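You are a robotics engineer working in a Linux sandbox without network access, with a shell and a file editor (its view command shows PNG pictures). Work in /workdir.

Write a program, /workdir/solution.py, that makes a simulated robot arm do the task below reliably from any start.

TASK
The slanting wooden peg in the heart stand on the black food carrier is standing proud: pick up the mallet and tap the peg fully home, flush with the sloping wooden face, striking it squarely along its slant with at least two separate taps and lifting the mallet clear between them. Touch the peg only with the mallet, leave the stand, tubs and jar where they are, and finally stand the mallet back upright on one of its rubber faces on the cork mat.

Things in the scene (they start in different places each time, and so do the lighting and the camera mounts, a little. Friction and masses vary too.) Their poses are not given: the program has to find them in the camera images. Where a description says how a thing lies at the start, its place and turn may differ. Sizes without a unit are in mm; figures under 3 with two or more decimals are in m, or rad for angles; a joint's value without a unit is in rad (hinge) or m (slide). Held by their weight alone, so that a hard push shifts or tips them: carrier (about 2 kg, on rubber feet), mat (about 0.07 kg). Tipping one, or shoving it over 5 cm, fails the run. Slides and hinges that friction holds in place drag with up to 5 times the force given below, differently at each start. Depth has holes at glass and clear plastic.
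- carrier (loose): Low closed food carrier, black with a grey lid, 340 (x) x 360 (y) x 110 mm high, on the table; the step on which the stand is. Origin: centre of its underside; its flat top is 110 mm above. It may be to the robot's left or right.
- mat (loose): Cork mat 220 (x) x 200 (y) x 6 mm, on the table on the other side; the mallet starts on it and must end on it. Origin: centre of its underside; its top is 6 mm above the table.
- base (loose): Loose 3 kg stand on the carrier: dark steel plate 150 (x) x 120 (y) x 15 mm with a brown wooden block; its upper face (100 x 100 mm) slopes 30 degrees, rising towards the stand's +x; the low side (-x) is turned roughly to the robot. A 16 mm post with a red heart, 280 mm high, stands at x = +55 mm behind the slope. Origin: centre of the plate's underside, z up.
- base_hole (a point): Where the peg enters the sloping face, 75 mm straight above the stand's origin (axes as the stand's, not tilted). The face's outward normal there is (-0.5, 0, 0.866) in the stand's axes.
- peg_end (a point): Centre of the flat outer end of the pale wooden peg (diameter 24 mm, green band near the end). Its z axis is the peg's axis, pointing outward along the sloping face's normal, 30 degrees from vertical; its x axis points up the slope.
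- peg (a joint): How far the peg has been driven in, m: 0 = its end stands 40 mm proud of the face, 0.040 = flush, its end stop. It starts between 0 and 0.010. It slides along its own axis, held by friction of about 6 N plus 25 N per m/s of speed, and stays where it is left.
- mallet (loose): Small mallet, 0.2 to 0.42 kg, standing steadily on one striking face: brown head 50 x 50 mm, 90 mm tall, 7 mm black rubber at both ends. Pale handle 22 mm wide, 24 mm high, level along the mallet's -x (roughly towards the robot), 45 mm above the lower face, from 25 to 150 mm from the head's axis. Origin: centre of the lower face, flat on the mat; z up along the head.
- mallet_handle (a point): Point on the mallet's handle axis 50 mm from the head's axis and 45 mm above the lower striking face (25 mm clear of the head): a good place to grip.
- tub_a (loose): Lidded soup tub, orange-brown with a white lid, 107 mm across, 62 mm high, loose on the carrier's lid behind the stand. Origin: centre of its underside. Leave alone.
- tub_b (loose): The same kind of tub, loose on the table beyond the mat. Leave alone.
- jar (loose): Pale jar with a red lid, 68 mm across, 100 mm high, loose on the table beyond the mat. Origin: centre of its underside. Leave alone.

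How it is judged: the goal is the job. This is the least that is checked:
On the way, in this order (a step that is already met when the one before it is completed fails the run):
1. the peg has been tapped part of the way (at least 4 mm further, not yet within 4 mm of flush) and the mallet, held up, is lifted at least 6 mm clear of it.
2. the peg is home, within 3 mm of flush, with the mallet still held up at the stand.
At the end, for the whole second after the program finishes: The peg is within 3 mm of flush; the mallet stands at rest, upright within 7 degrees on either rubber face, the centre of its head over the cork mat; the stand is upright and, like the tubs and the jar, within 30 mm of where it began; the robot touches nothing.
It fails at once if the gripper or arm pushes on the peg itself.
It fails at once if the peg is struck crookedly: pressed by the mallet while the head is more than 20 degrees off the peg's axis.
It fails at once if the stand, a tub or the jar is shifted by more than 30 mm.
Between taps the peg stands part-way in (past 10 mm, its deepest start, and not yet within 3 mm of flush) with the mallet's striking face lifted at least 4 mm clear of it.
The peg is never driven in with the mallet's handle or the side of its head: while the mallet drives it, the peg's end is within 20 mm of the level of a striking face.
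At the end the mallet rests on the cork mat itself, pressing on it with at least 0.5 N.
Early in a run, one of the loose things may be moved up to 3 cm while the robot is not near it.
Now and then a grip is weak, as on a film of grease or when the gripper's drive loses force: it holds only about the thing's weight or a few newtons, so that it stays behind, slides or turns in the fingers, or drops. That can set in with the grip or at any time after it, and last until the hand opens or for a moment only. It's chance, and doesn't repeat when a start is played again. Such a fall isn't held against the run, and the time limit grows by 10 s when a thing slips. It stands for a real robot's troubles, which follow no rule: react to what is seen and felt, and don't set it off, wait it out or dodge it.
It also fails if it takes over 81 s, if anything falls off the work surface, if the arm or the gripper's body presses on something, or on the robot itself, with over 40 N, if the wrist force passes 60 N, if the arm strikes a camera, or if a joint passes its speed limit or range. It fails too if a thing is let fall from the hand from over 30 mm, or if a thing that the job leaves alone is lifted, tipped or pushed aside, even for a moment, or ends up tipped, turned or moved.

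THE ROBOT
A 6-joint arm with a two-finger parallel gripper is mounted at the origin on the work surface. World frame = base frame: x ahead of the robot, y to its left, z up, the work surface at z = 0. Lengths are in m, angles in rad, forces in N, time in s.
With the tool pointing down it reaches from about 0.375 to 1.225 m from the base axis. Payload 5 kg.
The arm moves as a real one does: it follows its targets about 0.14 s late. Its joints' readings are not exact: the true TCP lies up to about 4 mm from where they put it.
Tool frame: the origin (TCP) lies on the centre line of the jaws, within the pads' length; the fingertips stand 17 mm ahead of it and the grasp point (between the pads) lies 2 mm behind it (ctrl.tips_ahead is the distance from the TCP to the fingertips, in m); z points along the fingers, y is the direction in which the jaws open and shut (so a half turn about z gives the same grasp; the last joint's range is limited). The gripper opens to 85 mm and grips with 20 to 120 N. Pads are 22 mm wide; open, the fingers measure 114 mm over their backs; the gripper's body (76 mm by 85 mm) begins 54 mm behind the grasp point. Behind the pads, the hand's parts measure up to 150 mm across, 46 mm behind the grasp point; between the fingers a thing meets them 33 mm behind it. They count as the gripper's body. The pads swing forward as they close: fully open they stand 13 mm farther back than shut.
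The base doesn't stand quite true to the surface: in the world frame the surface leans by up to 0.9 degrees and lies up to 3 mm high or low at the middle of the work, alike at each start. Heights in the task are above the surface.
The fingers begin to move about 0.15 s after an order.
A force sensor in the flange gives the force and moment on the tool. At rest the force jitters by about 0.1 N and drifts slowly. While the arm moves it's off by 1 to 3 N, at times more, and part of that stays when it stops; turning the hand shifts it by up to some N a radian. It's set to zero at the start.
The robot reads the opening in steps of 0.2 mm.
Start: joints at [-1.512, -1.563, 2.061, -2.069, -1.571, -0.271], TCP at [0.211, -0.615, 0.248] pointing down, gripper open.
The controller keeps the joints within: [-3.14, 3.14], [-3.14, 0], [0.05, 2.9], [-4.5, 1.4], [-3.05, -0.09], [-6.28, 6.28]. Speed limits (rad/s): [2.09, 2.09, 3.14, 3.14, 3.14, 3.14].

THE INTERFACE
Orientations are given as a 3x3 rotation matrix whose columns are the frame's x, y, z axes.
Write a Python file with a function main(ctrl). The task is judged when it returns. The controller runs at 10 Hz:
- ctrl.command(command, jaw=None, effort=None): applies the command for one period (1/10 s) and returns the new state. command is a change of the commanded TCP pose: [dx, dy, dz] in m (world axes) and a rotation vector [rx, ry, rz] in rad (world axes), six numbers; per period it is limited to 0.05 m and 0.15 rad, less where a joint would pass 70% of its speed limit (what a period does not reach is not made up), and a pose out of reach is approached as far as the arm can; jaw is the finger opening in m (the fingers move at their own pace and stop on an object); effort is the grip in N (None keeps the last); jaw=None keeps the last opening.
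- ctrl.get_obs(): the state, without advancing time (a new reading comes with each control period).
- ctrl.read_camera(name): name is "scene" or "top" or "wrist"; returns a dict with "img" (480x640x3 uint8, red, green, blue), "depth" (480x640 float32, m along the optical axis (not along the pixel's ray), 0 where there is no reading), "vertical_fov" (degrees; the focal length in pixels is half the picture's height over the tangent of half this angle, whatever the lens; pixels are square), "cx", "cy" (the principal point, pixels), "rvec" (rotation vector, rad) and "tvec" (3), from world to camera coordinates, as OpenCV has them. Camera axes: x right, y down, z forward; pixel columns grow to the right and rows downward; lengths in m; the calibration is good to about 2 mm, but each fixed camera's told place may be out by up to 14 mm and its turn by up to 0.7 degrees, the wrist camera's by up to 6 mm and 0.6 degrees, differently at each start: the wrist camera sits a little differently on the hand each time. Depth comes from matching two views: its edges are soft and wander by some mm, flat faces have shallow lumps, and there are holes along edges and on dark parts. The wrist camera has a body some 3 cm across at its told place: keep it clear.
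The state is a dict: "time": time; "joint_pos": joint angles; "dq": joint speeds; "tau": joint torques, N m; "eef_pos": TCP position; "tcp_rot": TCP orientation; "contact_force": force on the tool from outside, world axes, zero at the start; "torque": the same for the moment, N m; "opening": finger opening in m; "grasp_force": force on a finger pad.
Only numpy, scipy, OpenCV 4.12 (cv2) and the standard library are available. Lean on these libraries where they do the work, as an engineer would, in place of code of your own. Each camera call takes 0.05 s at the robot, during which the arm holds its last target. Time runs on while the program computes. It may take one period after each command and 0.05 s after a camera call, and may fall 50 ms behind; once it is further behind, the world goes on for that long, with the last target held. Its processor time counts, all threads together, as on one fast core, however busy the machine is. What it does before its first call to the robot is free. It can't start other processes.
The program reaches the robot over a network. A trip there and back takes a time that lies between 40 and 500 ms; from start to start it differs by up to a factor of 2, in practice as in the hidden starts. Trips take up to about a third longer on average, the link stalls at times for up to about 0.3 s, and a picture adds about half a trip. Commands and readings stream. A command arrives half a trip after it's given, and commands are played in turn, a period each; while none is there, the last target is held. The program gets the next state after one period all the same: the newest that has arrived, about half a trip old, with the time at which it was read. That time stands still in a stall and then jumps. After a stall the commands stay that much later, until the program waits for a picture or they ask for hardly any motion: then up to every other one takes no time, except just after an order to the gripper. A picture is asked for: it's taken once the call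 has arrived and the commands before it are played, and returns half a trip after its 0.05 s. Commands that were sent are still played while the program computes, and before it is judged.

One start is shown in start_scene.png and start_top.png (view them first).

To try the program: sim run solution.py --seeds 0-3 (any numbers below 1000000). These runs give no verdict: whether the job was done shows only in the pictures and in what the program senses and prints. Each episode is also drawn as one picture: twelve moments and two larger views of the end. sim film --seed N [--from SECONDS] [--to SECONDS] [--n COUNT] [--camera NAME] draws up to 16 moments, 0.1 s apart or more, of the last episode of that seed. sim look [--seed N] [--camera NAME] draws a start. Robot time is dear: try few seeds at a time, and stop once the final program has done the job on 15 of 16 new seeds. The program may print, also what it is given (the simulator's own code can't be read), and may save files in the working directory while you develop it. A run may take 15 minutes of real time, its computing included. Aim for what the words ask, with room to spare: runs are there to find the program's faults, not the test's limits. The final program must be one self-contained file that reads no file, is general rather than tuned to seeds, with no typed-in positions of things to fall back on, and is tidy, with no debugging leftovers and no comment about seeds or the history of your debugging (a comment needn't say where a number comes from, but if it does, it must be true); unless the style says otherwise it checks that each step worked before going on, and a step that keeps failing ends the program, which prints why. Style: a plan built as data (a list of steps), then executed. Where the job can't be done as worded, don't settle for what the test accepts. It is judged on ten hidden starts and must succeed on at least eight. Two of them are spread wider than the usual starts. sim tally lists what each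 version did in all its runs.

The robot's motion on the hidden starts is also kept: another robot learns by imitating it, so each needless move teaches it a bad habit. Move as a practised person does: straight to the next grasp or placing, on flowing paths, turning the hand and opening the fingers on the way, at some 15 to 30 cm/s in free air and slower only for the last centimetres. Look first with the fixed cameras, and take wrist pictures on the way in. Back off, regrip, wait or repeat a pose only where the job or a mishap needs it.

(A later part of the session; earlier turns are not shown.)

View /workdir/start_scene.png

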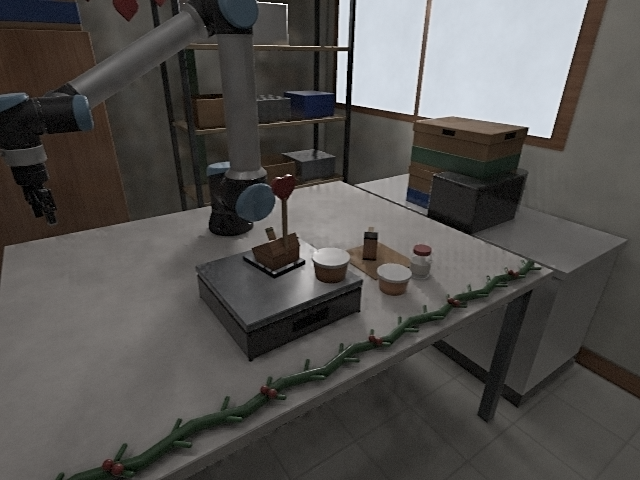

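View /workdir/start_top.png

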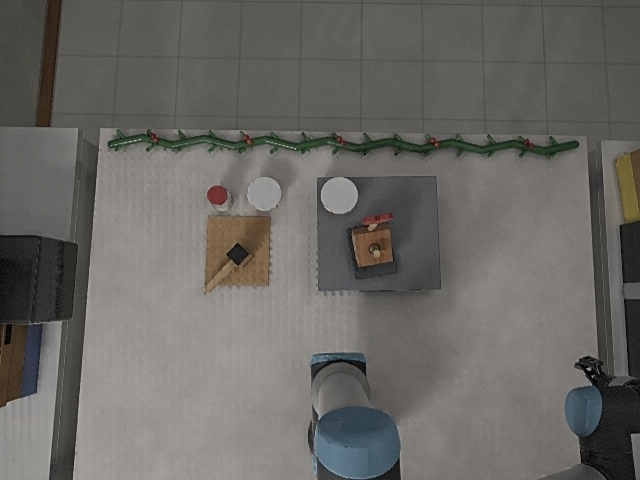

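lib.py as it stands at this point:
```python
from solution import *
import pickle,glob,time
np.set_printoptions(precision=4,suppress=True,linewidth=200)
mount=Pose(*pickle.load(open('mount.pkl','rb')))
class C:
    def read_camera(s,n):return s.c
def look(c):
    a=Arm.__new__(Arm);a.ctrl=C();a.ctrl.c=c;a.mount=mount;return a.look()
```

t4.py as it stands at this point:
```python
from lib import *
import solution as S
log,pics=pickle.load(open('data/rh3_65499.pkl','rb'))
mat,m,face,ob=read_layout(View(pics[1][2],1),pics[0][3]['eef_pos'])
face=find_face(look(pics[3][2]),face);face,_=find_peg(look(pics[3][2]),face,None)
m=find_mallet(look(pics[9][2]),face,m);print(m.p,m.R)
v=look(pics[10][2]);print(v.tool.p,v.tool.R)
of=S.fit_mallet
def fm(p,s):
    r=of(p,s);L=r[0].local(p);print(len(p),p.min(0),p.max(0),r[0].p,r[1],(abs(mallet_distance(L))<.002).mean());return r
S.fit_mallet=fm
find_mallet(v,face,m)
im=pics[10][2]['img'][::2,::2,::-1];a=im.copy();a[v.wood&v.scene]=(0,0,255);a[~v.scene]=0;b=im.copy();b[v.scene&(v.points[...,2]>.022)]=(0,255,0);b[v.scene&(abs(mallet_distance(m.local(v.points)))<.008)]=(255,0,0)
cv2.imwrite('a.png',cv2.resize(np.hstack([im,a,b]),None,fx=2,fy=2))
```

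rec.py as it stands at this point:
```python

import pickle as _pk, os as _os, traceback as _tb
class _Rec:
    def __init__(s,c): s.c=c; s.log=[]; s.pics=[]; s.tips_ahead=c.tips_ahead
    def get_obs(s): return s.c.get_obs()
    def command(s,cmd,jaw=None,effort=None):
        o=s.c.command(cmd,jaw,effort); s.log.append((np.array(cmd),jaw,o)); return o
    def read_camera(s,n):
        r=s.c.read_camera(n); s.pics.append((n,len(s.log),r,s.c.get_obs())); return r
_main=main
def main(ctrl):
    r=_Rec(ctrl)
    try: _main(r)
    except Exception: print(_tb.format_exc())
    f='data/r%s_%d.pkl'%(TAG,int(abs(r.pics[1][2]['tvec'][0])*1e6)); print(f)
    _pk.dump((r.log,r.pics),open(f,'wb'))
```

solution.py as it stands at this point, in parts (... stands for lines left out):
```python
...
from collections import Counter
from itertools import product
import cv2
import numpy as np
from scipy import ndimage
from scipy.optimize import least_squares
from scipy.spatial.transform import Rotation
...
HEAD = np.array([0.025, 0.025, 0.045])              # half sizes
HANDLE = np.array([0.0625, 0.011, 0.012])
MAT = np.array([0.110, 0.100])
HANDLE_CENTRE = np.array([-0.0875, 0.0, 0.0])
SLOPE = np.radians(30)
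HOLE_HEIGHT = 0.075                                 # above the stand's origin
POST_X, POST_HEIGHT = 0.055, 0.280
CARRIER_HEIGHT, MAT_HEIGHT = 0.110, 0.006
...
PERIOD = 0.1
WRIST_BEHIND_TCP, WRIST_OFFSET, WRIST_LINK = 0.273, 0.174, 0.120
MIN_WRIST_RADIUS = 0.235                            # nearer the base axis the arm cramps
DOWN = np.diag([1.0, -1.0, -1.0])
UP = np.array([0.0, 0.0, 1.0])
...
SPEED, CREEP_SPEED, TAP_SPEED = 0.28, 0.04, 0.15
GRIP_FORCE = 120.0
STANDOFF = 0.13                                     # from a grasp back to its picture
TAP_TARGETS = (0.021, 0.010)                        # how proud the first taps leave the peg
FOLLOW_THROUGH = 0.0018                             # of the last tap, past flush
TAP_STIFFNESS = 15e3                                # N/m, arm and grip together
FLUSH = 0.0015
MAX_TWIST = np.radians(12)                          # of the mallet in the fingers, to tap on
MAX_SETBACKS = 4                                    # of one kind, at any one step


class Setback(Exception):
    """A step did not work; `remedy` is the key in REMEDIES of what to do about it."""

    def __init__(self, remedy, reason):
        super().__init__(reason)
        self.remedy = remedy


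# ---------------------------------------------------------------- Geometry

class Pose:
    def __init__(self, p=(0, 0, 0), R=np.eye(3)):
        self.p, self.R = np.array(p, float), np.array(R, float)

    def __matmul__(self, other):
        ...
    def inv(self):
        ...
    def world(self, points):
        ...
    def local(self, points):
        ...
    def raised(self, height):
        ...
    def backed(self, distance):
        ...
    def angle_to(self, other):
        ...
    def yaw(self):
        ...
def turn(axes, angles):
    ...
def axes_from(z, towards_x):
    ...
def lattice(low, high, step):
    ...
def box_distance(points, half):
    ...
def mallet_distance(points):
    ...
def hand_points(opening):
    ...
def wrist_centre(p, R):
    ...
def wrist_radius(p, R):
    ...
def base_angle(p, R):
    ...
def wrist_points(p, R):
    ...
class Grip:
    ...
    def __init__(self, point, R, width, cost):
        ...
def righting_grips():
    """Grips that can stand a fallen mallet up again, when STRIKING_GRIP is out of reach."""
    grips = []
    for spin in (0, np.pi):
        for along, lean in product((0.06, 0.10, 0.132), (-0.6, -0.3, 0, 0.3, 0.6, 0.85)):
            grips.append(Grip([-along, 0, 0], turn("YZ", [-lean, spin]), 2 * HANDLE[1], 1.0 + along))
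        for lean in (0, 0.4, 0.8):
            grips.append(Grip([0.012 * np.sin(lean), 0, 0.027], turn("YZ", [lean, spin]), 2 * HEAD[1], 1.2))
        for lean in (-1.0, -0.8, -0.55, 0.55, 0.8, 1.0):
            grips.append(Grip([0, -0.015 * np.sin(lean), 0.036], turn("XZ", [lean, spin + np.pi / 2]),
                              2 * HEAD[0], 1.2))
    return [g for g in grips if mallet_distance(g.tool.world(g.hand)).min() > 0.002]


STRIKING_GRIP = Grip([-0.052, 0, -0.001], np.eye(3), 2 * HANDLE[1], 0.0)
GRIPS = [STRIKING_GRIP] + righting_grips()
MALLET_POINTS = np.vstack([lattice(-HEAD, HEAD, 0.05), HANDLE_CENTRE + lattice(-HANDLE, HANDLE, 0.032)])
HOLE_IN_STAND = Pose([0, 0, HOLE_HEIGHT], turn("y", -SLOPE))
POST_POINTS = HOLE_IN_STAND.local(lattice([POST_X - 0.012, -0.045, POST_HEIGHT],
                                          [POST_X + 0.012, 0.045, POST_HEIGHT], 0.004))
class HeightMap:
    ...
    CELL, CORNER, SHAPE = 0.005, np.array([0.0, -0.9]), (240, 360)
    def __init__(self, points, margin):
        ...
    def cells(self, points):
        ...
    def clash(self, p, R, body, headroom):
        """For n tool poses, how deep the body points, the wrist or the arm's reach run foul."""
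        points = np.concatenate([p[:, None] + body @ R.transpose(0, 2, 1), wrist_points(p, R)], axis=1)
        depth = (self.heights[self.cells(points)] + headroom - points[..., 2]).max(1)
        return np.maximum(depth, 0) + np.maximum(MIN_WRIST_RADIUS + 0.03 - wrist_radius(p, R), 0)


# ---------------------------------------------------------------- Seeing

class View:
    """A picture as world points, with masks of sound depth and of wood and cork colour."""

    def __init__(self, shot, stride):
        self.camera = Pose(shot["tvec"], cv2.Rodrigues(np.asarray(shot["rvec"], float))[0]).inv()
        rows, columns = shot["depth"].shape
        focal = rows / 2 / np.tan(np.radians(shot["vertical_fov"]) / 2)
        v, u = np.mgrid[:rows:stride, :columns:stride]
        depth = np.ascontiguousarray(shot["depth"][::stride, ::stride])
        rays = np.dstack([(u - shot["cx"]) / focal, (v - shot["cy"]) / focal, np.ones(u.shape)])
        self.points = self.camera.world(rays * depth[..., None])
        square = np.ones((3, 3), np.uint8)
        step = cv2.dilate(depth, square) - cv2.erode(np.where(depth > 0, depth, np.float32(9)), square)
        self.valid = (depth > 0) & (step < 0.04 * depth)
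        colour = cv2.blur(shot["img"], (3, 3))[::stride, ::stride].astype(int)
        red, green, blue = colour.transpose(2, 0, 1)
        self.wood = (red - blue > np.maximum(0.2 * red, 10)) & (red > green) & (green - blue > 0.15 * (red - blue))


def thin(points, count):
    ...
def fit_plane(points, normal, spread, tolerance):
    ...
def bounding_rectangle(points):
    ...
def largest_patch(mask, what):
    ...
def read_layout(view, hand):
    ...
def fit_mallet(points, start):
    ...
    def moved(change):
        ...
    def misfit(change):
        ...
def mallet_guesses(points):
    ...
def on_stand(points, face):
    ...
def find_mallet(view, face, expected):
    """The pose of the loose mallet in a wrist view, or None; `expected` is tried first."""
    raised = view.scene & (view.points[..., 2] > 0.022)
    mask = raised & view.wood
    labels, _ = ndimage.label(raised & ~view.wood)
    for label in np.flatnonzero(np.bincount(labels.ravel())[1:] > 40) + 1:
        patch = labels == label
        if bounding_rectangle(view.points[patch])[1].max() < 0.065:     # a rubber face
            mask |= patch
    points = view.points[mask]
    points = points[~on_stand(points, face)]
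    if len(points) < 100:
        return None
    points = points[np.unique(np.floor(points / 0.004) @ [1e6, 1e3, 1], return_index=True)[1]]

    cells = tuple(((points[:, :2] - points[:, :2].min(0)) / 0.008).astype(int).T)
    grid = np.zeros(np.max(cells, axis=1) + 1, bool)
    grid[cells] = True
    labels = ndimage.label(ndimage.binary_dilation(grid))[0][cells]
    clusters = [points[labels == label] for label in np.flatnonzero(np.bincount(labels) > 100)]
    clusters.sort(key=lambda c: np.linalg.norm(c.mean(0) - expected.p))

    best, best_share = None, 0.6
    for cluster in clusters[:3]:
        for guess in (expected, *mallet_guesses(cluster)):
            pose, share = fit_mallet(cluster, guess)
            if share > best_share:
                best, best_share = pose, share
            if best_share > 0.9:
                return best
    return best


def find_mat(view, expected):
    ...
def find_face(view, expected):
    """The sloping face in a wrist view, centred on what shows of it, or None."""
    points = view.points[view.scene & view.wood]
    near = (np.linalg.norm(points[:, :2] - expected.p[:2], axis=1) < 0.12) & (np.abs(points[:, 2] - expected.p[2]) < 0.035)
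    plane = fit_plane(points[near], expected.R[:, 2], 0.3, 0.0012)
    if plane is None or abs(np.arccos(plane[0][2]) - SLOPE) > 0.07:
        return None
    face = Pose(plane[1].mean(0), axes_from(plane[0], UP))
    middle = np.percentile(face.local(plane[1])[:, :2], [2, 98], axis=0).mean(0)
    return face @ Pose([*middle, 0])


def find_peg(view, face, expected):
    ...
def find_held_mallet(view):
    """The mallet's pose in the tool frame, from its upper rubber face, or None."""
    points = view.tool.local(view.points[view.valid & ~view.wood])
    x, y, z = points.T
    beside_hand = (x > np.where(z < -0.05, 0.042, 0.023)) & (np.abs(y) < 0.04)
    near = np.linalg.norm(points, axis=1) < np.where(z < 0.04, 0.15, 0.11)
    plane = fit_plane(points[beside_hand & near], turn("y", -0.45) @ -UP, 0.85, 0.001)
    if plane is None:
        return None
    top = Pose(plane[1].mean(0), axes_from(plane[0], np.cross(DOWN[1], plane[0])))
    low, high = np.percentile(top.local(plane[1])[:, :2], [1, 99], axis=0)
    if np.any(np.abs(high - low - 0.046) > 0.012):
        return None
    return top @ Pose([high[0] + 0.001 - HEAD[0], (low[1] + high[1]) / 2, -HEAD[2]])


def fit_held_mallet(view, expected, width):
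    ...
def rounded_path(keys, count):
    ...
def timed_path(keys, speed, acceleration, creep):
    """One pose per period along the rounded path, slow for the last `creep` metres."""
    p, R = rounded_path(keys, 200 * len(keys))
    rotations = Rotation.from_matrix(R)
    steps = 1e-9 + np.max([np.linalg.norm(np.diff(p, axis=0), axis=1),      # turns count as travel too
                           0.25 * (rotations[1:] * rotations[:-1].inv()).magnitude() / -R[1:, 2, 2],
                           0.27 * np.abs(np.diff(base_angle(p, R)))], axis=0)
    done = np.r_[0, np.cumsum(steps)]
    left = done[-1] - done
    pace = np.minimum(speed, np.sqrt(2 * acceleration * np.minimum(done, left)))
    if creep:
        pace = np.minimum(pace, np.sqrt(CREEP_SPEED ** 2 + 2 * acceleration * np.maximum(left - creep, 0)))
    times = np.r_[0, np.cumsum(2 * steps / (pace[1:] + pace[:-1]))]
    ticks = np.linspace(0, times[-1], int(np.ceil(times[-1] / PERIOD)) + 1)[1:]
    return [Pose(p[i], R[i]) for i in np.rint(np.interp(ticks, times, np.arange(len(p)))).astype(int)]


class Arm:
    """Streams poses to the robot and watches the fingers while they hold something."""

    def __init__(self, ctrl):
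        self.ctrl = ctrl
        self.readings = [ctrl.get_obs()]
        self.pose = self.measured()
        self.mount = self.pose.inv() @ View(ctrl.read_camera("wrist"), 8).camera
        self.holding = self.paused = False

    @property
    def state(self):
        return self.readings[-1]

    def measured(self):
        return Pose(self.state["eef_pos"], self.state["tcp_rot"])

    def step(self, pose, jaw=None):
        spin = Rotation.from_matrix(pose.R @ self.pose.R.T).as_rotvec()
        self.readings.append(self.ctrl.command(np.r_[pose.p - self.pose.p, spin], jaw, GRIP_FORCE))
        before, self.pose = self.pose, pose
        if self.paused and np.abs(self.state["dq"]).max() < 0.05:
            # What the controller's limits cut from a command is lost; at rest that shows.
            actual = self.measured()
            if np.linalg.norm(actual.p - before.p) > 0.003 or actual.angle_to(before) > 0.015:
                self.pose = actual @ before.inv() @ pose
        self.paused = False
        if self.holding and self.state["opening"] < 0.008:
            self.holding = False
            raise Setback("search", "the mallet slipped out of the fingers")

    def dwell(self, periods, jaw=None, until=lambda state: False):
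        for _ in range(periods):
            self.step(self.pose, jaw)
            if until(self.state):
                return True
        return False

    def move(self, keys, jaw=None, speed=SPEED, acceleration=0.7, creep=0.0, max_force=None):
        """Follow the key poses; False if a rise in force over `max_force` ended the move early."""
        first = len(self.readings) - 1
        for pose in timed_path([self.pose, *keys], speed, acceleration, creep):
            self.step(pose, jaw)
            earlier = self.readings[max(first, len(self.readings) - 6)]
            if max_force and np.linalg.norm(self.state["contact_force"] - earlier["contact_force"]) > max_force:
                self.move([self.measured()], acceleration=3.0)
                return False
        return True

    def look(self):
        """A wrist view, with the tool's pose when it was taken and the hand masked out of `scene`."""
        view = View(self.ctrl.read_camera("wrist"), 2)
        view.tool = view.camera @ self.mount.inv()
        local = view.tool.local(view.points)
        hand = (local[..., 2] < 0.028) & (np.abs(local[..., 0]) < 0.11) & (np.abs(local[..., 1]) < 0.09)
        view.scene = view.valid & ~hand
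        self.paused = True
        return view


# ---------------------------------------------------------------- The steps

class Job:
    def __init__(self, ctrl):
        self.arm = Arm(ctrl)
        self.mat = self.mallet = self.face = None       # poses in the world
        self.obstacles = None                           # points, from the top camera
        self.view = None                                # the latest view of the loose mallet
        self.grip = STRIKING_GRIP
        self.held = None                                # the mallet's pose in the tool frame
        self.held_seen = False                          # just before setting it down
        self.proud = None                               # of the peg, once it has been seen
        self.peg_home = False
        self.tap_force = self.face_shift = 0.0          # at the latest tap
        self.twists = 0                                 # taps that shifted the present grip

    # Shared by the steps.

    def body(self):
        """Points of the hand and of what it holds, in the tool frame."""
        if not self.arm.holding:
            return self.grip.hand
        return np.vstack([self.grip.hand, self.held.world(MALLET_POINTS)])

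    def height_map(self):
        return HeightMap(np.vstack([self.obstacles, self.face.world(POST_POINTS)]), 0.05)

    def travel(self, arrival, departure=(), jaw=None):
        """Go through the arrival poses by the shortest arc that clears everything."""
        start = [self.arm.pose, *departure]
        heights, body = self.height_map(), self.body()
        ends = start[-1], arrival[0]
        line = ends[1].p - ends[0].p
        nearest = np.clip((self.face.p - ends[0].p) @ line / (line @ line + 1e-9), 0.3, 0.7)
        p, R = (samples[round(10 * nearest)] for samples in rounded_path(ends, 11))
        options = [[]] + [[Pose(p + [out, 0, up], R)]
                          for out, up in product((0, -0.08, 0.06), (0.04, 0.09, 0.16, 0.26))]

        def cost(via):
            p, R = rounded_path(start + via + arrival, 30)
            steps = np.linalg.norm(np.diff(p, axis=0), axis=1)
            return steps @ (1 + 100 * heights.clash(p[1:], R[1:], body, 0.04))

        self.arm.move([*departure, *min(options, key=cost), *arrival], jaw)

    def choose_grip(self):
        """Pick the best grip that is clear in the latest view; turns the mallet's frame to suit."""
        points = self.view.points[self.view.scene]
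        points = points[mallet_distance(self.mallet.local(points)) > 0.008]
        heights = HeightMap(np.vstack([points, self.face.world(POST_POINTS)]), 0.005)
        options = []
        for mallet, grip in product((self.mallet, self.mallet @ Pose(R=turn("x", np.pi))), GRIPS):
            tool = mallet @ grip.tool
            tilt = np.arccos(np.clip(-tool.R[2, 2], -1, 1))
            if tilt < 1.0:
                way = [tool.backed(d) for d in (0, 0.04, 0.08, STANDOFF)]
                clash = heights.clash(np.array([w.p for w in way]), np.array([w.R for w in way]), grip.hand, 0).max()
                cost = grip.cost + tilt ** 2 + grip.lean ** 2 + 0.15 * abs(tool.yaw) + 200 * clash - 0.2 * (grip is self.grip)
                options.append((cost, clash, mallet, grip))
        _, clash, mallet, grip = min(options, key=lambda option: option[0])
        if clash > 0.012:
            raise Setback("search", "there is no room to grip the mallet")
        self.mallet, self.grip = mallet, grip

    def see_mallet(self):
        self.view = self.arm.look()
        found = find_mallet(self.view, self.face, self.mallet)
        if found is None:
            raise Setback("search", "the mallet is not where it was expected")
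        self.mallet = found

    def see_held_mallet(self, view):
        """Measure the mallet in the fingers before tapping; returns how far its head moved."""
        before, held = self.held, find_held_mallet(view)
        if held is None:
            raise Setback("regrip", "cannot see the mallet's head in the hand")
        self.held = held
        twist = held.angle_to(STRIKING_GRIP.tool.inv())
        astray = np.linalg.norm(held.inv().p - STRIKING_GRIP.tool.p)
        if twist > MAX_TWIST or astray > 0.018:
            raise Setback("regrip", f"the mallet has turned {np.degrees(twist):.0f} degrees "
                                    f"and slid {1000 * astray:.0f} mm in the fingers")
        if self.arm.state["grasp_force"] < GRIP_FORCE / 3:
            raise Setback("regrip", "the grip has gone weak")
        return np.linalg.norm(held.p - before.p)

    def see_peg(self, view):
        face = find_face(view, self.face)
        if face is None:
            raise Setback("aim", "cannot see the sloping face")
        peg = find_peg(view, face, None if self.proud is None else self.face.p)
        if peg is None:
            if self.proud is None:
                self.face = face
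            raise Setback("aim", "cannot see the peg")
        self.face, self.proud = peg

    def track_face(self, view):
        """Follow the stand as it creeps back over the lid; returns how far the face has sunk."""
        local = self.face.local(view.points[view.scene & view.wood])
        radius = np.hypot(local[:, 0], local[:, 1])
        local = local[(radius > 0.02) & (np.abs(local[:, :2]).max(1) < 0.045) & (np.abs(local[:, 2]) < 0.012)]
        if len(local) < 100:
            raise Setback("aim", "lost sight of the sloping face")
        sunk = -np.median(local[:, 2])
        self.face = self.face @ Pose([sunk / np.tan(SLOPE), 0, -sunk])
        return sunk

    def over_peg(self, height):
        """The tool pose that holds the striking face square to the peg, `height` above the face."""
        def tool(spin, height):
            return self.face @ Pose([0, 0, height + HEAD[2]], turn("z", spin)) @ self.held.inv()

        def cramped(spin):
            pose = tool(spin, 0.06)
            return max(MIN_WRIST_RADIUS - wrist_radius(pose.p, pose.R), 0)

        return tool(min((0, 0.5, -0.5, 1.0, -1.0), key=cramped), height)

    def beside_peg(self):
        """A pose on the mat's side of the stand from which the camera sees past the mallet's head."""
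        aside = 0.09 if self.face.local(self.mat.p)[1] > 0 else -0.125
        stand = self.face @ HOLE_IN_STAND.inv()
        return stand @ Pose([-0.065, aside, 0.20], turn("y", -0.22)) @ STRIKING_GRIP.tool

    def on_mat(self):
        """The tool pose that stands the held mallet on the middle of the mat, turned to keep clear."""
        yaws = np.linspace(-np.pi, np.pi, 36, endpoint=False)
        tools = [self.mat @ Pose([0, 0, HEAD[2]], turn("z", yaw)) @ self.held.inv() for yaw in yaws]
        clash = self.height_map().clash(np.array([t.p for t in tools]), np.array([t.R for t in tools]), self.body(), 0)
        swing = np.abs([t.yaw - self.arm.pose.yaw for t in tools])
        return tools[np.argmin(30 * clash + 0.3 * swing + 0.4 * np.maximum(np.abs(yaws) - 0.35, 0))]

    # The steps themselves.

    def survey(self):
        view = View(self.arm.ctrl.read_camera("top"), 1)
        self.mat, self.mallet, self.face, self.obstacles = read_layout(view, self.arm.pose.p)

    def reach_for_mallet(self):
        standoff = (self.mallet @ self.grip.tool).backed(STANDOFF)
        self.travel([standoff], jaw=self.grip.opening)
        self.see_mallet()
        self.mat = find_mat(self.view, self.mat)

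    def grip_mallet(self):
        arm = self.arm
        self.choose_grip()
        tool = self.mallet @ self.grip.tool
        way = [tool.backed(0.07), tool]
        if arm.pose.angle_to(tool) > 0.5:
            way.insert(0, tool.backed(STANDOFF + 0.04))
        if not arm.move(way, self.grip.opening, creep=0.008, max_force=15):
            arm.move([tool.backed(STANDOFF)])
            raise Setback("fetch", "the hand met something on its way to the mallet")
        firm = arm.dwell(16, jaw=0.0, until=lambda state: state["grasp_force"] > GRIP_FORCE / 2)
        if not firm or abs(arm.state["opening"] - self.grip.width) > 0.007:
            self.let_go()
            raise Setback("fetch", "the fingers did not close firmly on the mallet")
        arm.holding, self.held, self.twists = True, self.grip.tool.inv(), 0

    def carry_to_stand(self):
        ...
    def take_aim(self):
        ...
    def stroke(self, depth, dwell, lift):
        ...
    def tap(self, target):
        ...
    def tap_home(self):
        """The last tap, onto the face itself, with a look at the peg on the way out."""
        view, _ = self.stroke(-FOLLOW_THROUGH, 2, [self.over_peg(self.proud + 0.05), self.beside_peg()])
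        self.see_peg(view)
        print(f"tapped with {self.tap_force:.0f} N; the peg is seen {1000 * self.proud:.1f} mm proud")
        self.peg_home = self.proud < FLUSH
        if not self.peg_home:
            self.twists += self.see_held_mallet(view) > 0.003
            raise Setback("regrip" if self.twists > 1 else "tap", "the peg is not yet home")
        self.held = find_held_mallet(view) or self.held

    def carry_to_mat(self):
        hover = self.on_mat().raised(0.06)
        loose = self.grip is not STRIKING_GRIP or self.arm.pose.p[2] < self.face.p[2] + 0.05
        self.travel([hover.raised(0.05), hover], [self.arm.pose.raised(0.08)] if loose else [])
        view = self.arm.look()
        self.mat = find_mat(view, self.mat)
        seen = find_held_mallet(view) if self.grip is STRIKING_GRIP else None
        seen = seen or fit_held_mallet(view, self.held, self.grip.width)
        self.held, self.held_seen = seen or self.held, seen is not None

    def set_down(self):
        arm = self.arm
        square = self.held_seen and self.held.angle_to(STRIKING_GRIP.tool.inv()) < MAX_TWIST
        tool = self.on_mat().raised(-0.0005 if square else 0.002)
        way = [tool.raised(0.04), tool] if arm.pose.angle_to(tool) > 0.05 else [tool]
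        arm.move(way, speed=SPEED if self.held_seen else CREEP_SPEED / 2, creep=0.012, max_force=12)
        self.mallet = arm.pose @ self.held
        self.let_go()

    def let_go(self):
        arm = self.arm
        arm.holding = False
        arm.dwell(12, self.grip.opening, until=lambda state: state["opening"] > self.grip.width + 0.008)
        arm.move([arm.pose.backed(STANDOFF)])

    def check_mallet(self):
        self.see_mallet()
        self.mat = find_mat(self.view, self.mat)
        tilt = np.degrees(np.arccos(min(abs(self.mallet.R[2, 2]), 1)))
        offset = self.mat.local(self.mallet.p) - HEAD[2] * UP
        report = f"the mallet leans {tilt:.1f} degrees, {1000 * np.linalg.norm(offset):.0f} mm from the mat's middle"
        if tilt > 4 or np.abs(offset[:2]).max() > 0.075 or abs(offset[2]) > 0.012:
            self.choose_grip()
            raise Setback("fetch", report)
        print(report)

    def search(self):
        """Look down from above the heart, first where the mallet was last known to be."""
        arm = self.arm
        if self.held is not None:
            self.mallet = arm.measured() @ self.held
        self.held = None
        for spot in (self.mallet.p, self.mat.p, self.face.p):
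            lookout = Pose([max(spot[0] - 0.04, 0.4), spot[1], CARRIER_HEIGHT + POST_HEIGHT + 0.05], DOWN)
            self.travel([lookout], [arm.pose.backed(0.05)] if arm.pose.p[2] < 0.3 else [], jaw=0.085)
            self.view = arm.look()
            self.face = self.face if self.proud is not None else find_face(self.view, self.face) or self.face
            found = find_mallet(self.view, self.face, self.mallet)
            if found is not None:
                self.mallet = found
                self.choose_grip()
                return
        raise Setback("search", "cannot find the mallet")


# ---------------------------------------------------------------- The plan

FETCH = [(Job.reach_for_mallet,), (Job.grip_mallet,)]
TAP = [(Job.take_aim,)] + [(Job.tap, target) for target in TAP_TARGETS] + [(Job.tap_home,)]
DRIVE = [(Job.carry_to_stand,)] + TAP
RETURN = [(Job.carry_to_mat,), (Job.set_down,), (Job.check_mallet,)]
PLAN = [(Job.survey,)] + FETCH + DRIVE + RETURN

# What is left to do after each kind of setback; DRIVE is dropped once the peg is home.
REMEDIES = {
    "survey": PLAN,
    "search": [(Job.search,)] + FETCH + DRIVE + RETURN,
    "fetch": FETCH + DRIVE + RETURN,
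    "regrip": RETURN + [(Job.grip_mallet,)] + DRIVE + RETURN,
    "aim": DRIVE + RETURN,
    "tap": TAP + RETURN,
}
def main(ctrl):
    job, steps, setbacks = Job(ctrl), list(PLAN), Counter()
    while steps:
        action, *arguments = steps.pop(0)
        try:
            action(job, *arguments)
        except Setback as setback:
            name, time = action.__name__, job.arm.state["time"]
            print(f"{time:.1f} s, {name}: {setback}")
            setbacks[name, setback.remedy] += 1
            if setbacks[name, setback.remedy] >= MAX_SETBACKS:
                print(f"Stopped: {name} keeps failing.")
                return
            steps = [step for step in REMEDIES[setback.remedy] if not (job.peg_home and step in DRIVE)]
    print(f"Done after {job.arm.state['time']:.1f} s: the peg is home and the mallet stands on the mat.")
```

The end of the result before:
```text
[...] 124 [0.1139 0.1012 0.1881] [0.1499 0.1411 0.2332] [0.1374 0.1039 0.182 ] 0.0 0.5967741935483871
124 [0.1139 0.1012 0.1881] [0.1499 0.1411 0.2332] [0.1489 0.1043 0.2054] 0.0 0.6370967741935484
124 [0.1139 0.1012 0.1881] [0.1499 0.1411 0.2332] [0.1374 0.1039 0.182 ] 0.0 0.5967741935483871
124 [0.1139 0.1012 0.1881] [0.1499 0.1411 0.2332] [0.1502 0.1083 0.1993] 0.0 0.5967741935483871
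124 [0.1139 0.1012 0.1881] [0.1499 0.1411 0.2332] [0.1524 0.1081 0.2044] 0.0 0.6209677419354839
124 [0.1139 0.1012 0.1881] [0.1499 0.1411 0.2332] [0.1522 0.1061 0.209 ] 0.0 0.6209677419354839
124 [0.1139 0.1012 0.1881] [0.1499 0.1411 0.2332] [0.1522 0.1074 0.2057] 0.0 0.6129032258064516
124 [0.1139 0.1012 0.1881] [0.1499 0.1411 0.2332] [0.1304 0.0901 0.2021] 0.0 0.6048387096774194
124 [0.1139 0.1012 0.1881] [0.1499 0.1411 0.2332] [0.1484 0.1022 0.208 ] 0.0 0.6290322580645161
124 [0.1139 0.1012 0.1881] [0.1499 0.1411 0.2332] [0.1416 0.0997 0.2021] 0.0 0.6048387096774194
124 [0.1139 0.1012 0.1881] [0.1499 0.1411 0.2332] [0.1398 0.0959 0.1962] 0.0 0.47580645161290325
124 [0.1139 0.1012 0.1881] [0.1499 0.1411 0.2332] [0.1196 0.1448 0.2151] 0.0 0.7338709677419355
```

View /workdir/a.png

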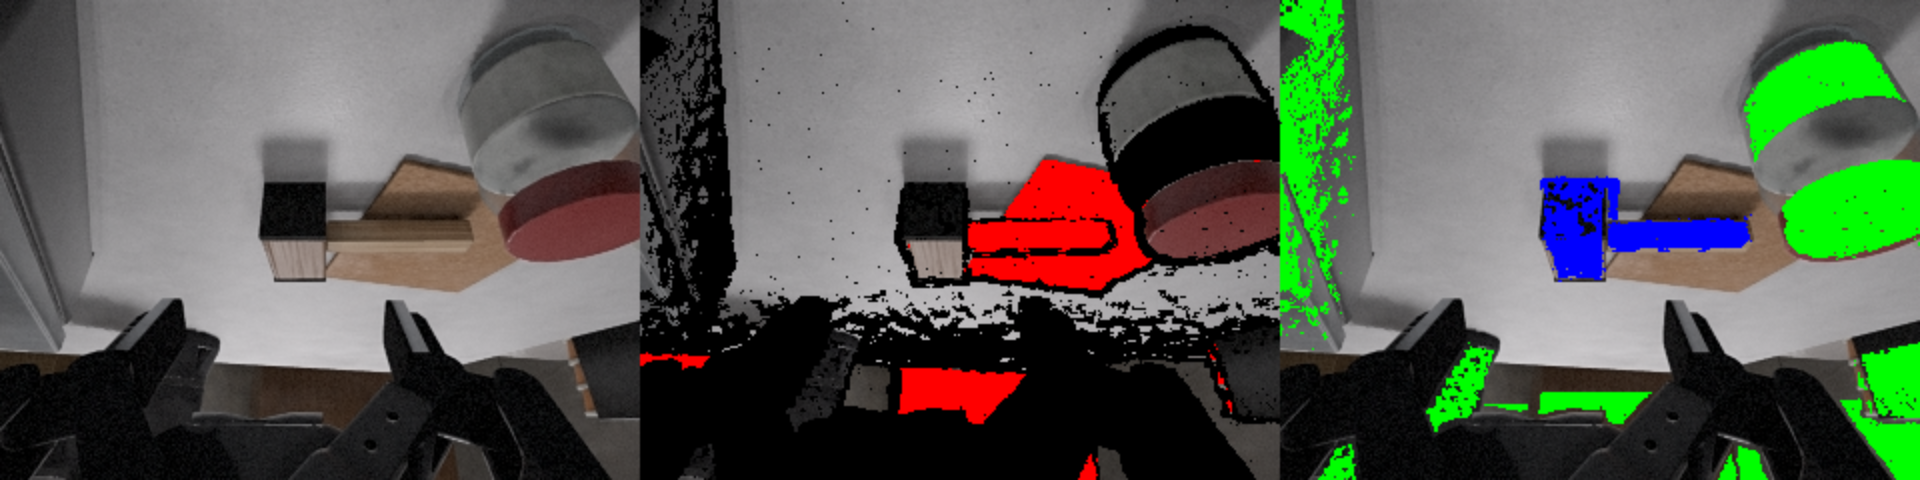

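```bash
cd /workdir; cat > t5.py <<'E'
from lib import *
for f in sorted(glob.glob('data/r[cdeh]*')):
    log,pics=pickle.load(open(f,'rb'));c=pics[1][2];v=View(c,1)
    mat,m,face,ob=read_layout(v,pics[0][3]['eef_pos'])
    col=cv2.blur(c['img'],(3,3)).astype(float);k=(col[...,0]-col[...,2])/(col[...,0]+1)
    L=face.local(v.points);fa=v.valid&(abs(L[...,:2]).max(-1)<.035)&(abs(L[...,2])<.03)
    L=m.local(v.points);ha=v.valid&(abs(L[...,0]+.09)<.04)&(abs(L[...,1])<.006)&(abs(L[...,2])<.04)
    L=mat.local(v.points);ma=v.valid&(abs(L[...,:2]).max(-1)<.08)&(abs(L[...,2])<.03)
    ta=v.valid&(abs(L[...,:2]).max(-1)>.14)&(abs(L[...,:2]).max(-1)<.3)&(abs(L[...,2])<.03)
    w=look(pics[2][2]);cw=cv2.blur(pics[2][2]['img'],(3,3))[::2,::2].astype(float);kw=(cw[...,0]-cw[...,2])/(cw[...,0]+1)
    M=find_mallet(w,face,m);L=M.local(w.points);hw=w.scene&(abs(mallet_distance(L))<.002)&(L[...,0]<-.03);rw=w.scene&(abs(mallet_distance(L))<.002)&(L[...,2]>.043)
    p=lambda a,q:np.percentile(a,q).round(2)
    print(f[5:],'face',p(k[fa],[10,50]),'handle',p(k[ha],[10,50]),'mat',p(k[ma],50),'table',p(k[ta],[50,90]),'w.handle',p(kw[hw],[10,50]),'rubber',p(kw[rw],[50,95]),'w.table',p(kw[w.scene&(w.points[...,2]<.02)&(kw<.25)],50), (M.p-m.p)[:2].round(3),round(M.yaw,2),round(face.yaw,2),face.p[:2].round(2))
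E
python3 t5.py
```

```text
rc_21410.pkl face [0.41 0.45] handle [0.29 0.3 ] mat 0.34 table [0.02 0.02] w.handle [0.32 0.35] rubber [0.03 0.06] w.table 0.03 [0.004 0.004] -0.03 -0.33 [0.6  0.28]
rc_42552.pkl face [0.37 0.41] handle [0.3  0.33] mat 0.39 table [0.04 0.04] w.handle [0.29 0.32] rubber [0.   0.06] w.table 0.03 [-0.     0.004] 0.01 -0.98 [ 0.46 -0.21]
rc_50712.pkl face [0.38 0.45] handle [0.29 0.31] mat 0.4 table [0.03 0.03] w.handle [0.26 0.31] rubber [0.04 0.05] w.table 0.04 [-0.001  0.002] -0.01 -0.01 [ 0.51 -0.23]
rc_56549.pkl face [0.41 0.44] handle [0.33 0.35] mat 0.42 table [0.05 0.06] w.handle [0.29 0.33] rubber [0.06 0.1 ] w.table 0.04 [ 0.019 -0.002] 0.14 -0.6 [0.59 0.08]
rd1_10568.pkl face [0.24 0.28] handle [0.33 0.35] mat 0.4 table [0.06 0.06] w.handle [0.28 0.32] rubber [0.   0.06] w.table 0.04 [-0.001  0.007] 0.2 0.19 [0.48 0.19]
rd2_65020.pkl face [0.44 0.47] handle [0.38 0.4 ] mat 0.42 table [0.08 0.08] w.handle [0.28 0.31] rubber [0.15 0.2 ] w.table 0.07 [-0.012 -0.003] -0.48 0.09 [ 0.49 -0.29]
rd3_25017.pkl face [0.37 0.39] handle [0.36 0.38] mat 0.39 table [0.06 0.06] w.handle [0.33 0.36] rubber [0.04 0.1 ] w.table 0.07 [ 0.005 -0.   ] -0.25 0.04 [0.63 0.2 ]
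re1_62717.pkl face [0.41 0.48] handle [0.33 0.34] mat 0.43 table [0.06 0.06] w.handle [0.32 0.34] rubber [0.02 0.05] w.table 0.04 [ 0.032 -0.017] 0.65 -0.39 [0.58 0.28]
re2_46102.pkl face [0.41 0.48] handle [0.34 0.35] mat 0.42 table [0.02 0.03] w.handle [0.31 0.33] rubber [0.   0.04] w.table 0.02 [-0.001 -0.003] 0.3 -0.27 [ 0.5  -0.28]
re3_64418.pkl face [0.41 0.43] handle [0.31 0.32] mat 0.36 table [0.01 0.02] w.handle [0.29 0.33] rubber [0.11 0.15] w.table 0.02 [-0.016 -0.01 ] -0.49 -0.02 [ 0.6  -0.16]
re4_32158.pkl face [0.43 0.46] handle [0.33 0.35] mat 0.41 table [0.01 0.02] w.handle [0.23 0.29] rubber [0.14 0.21] w.table 0.02 [ 0.002 -0.005] 0.13 0.05 [ 0.58 -0.16]
rh2_61876.pkl face [0.47 0.5 ] handle [0.35 0.36] mat 0.39 table [0.03 0.04] w.handle [0.3  0.33] rubber [0.09 0.13] w.table 0.02 [0.009 0.016] 0.8 -0.39 [ 0.5  -0.39]
rh3_65499.pkl face [0.33 0.38] handle [0.28 0.29] mat 0.36 table [0.01 0.02] w.handle [0.29 0.32] rubber [0.   0.05] w.table 0.0 [ 0.024 -0.016] -0.35 -0.29 [0.57 0.16]
rh4_55029.pkl face [0.38 0.43] handle [0.36 0.37] mat 0.41 table [0.08 0.08] w.handle [0.32 0.35] rubber [0.02 0.08] w.table 0.08 [-0.01  0.  ] -0.89 -0.22 [ 0.53 -0.2 ]
```

```bash
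cd /workdir; python3 - <<'E'
s=open('solution.py').read()
def rep(a,b):
    global s
    assert s.count(a)==1,a
    s=s.replace(a,b)
def between(a,b,new):
    global s
    i=s.index(a);j=s.index(b,i);s=s[:i]+new+s[j:]
rep("np.maximum(0.2 * red, 10)","np.maximum(0.16 * red, 10)")
rep("(-1.0, -0.8, -0.55, 0.55, 0.8, 1.0)","(-0.9, -0.78, -0.6, 0.6, 0.78, 0.9)")
between("    raised = view.scene & (view","    best, best_share",'''    raised = view.scene & (view.points[..., 2] > 0.022) & (np.abs(view.points[..., :2]).max(-1) < 1.1)
    mask = raised & view.wood
    labels, _ = ndimage.label(raised & ~view.wood)
    for label in np.flatnonzero(np.bincount(labels.ravel())[1:] > 40) + 1:
        patch = labels == label
        sides = bounding_rectangle(view.points[patch])[1]
        if sides.min() < 0.062 and sides.max() < 0.102:     # rubber, or wood washed out by glare
            mask |= patch
    mask[mask] = ~on_stand(view.points[mask], face)
    if mask.sum() < 100:
        return None
    evenly = np.unique(np.floor(view.points[mask] / 0.004) @ [1e6, 1e3, 1], return_index=True)[1]
    points, wood = view.points[mask][evenly], view.wood[mask][evenly]

    cells = tuple(((points[:, :2] - points[:, :2].min(0)) / 0.008).astype(int).T)
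    grid = np.zeros(np.max(cells, axis=1) + 1, bool)
    grid[cells] = True
    labels = ndimage.label(ndimage.binary_dilation(grid))[0][cells]
    clusters = [points[labels == label] for label in np.flatnonzero(np.bincount(labels, wood) > 50)]
    clusters.sort(key=lambda c: np.linalg.norm(c.mean(0) - expected.p))

''')
rep('''    points = view.points[view.scene & view.wood]
    near =''','''    points = view.points[view.scene]
    near =''')
rep('''    middle = np.percentile(face.local(plane[1])[:, :2], [2, 98], axis=0).mean(0)
''','''    flat = face.local(plane[1])[:, :2]
    flat = flat[np.abs(flat - np.median(flat, axis=0)).max(1) < 0.065]
    middle = np.percentile(flat, [2, 98], axis=0).mean(0)
''')
rep("view.points[view.valid & ~view.wood])\n    x, y","view.points[view.valid])\n    x, y")
rep("self.face.local(view.points[view.scene & view.wood])","self.face.local(view.points[view.scene])")
rep('''        self.paused = True
''','''        self.readings.append(self.ctrl.get_obs())
        self.paused = True
''')
between("    def see_held_mallet(","        twist = held","""    def measure_held(self, view):
        \"\"\"The mallet's pose in the tool frame, even if it has swung down in the fingers; or None.\"\"\"
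        held = find_held_mallet(view) if self.grip is STRIKING_GRIP else None
        for swing in (0, -0.5, -1.0, -1.45, 0.5):
            held = held or fit_held_mallet(view, Pose(R=turn("y", swing)) @ self.held, self.grip.width)
        return held

    def see_held_mallet(self, view):
        \"\"\"Check that the grip is fit to tap with; returns how far the head has moved in it.\"\"\"
        before, held = self.held, self.measure_held(view)
        if held is None:
            raise Setback("regrip", "cannot see the mallet's head in the hand")
        self.held = held
""")
between("    def on_mat(","    # The steps themselves",'''    def on_mat(self):
        """The tool pose that stands the held mallet on the middle of the mat, turned to keep clear.

        A mallet that hangs too far down in the fingers to be stood upright is set down handle up.
        """
        rest = Pose([0, 0, HEAD[2]])
        if self.grip is STRIKING_GRIP and self.held.angle_to(STRIKING_GRIP.tool.inv()) > MAX_LEAN:
            rest = Pose([0, 0, HEAD[0]], turn("y", np.pi / 2))
        yaws = np.linspace(-np.pi, np.pi, 36, endpoint=False)
        tools = [self.mat @ Pose(R=turn("z", yaw)) @ rest @ self.held.inv() for yaw in yaws]
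        clash = self.height_map().clash(np.array([t.p for t in tools]), np.array([t.R for t in tools]), self.body(), 0)
        swing = np.abs([t.yaw - self.arm.pose.yaw for t in tools])
        return tools[np.argmin(30 * clash + 0.3 * swing + 0.4 * np.maximum(np.abs(yaws) - 0.35, 0))]

''')
rep("MAX_SETBACKS =","MAX_LEAN = np.radians(50)                           # of the hand, to set a swung mallet upright\nMAX_SETBACKS =")
between("    def reach_for_mallet(","    def grip_mallet",'''    def reach_for_mallet(self):
        """Go to where the mallet is seen from just behind its grasp, unless looking from there already."""
        arm = self.arm
        if self.view is not None:
            self.choose_grip()
        standoff = (self.mallet @ self.grip.tool).backed(STANDOFF)
        if arm.paused and np.linalg.norm(arm.pose.p - standoff.p) < 0.05 and arm.pose.angle_to(standoff) < 0.3:
            return
        self.travel([standoff], jaw=self.grip.opening)
        self.see_mallet()

''')
rep('''        self.mallet = found

    def measure''','''        self.mallet, self.mat = found, find_mat(self.view, self.mat)

    def measure''')
rep('''        self.held = find_held_mallet(view) or self.held

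    def carry_to_mat''','''        self.held = self.measure_held(view) or self.held

    def carry_to_mat''')
between("        seen = find_held_mallet(view) if","    def set_down",'''        seen = self.measure_held(view)
        self.held, self.held_seen = seen or self.held, seen is not None
        if self.on_mat().angle_to(hover) > 0.3:
            raise Setback("regrip", "the mallet has turned in the fingers on the way to the mat")

''')
rep("hover = self.on_mat().raised(0.06)","hover = self.on_mat().raised(0.07)")
between("    def check_mallet(","# -----------------------------------------------------------"+"----- The plan",'''    def check_mallet(self):
        """The mallet, as last seen, must stand upright well within the mat."""
        tilt = np.degrees(np.arccos(min(abs(self.mallet.R[2, 2]), 1)))
        offset = self.mat.local(self.mallet.p) - HEAD[2] * UP
        report = f"the mallet leans {tilt:.1f} degrees, {1000 * np.linalg.norm(offset):.0f} mm from the mat's middle"
        if tilt > 3 or np.any(np.abs(offset[:2]) > MAT - 0.035) or abs(offset[2]) > 0.012:
            raise Setback("fetch", report)
        print(report)

    def search(self):
        """Find the lost mallet: where it was picked up if that is close by, else from above the heart."""
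        arm = self.arm
        lost_at = self.mallet if self.held is None else arm.measured() @ self.held
        lookouts = [Pose([max(x - 0.04, 0.4), y, CARRIER_HEIGHT + POST_HEIGHT + 0.05], DOWN)
                    for x, y, _ in (lost_at.p, self.mat.p, self.face.p)]
        if self.held is not None and np.linalg.norm(lost_at.p - self.mallet.p) < 0.08:
            lookouts.insert(0, (self.mallet @ self.grip.tool).backed(STANDOFF))
        else:
            self.mallet = lost_at
        self.held = None
        for lookout in lookouts:
            climb = lookout.p[2] - arm.pose.p[2] > 0.15
            self.travel([lookout], [arm.pose.backed(0.05)] if climb else [], self.grip.opening)
            self.view = arm.look()
            self.follow_stand(self.view)
            found = find_mallet(self.view, self.face, self.mallet)
            if found is not None:
                self.mallet, self.mat = found, find_mat(self.view, self.mat)
                return
        raise Setback("search", "cannot find the mallet")


''')
rep('''    def track_face(''','''    def follow_stand(self, view):
        """Update the stand's place from a view that happens to show the peg."""
        face = find_face(view, self.face)
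        peg = face and find_peg(view, face, None)
        if peg:
            self.face = peg[0]

    def track_face(''')
between("RETURN = [","def main",'''RETURN = [(Job.carry_to_mat,), (Job.set_down,), (Job.see_mallet,), (Job.check_mallet,)]
PLAN = [(Job.survey,)] + FETCH + DRIVE + RETURN

# What is left to do after each kind of setback, before and after the peg is home.
REMEDIES = {
    "survey": PLAN,
    "search": [(Job.search,)] + FETCH + DRIVE + RETURN,
    "fetch": FETCH + DRIVE + RETURN,
    "regrip": RETURN + FETCH + DRIVE + RETURN,
    "aim": DRIVE + RETURN,
    "tap": TAP + RETURN,
}
REMEDIES_ONCE_HOME = {
    "search": [(Job.search,), (Job.check_mallet,)],
    "fetch": FETCH + RETURN,
    "regrip": RETURN,
}


''')
rep("steps = [step for step in REMEDIES[setback.remedy] if not (job.peg_home and step in DRIVE)]","steps = list((REMEDIES_ONCE_HOME if job.peg_home else REMEDIES)[setback.remedy])")
open('solution.py','w').write(s)
s=open('rec.py').read()
s=s.replace("except Exception:","except BaseException:")
s=s.replace("    def command(s,cmd,jaw=None,effort=None):\n","    def command(s,cmd,jaw=None,effort=None):\n")
open('rec.py','w').write(s)
E
python3 t4.py | tail -3
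cat > t6.py <<'E'
from lib import *
# every saved wrist picture: held fit and loose fit
for f in sorted(glob.glob('data/r[cdeh]*')):
    log,pics=pickle.load(open(f,'rb'));mat,m,face,ob=read_layout(View(pics[1][2],1),pics[0][3]['eef_pos']);out=[]
    for n,i,c,o in pics[2:]:
        v=look(c);t=time.time()
        F=find_face(v,face);pg=F and find_peg(v,F,None)
        if pg:face=pg[0]
        if .015<o['opening']<.025:
            h=find_held_mallet(v);out.append('H%s'%('-' if h is None else '%.0f'%np.degrees(h.angle_to(STRIKING_GRIP.tool.inv())))+('p%.0f'%(pg[1]*1e3) if pg else 'f' if F else ''))
        elif o['grasp_force']<10:
            M=find_mallet(v,face,m);m=M or m;out.append('M%s(%.2fs)'%('-' if M is None else '%.0f'%np.degrees(np.arccos(abs(M.R[2,2]))),time.time()-t))
    print(f[5:],*out)
E
python3 t6.py
```

```text
Traceback (most recent call last):
  File "/workdir/t4.py", line 5, in <module>
    face=find_face(look(pics[3][2]),face);face,_=find_peg(look(pics[3][2]),face,None)
                   ~~~~^^^^^^^^^^^^
  File "/workdir/lib.py", line 8, in look
    a=Arm.__new__(Arm);a.ctrl=C();a.ctrl.c=c;a.mount=mount;return a.look()
                                                                  ~~~~~~^^
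  File "/workdir/solution.py", line 552, in look
    self.readings.append(self.ctrl.get_obs())
    ^^^^^^^^^^^^^
AttributeError: 'Arm' object has no attribute 'readings'
Traceback (most recent call last):
  File "/workdir/t6.py", line 6, in <module>
    v=look(c);t=time.time()
  File "/workdir/lib.py", line 8, in look
    a=Arm.__new__(Arm);a.ctrl=C();a.ctrl.c=c;a.mount=mount;return a.look()
                                                                  ~~~~~~^^
  File "/workdir/solution.py", line 552, in look
    self.readings.append(self.ctrl.get_obs())
    ^^^^^^^^^^^^^
AttributeError: 'Arm' object has no attribute 'readings'
```

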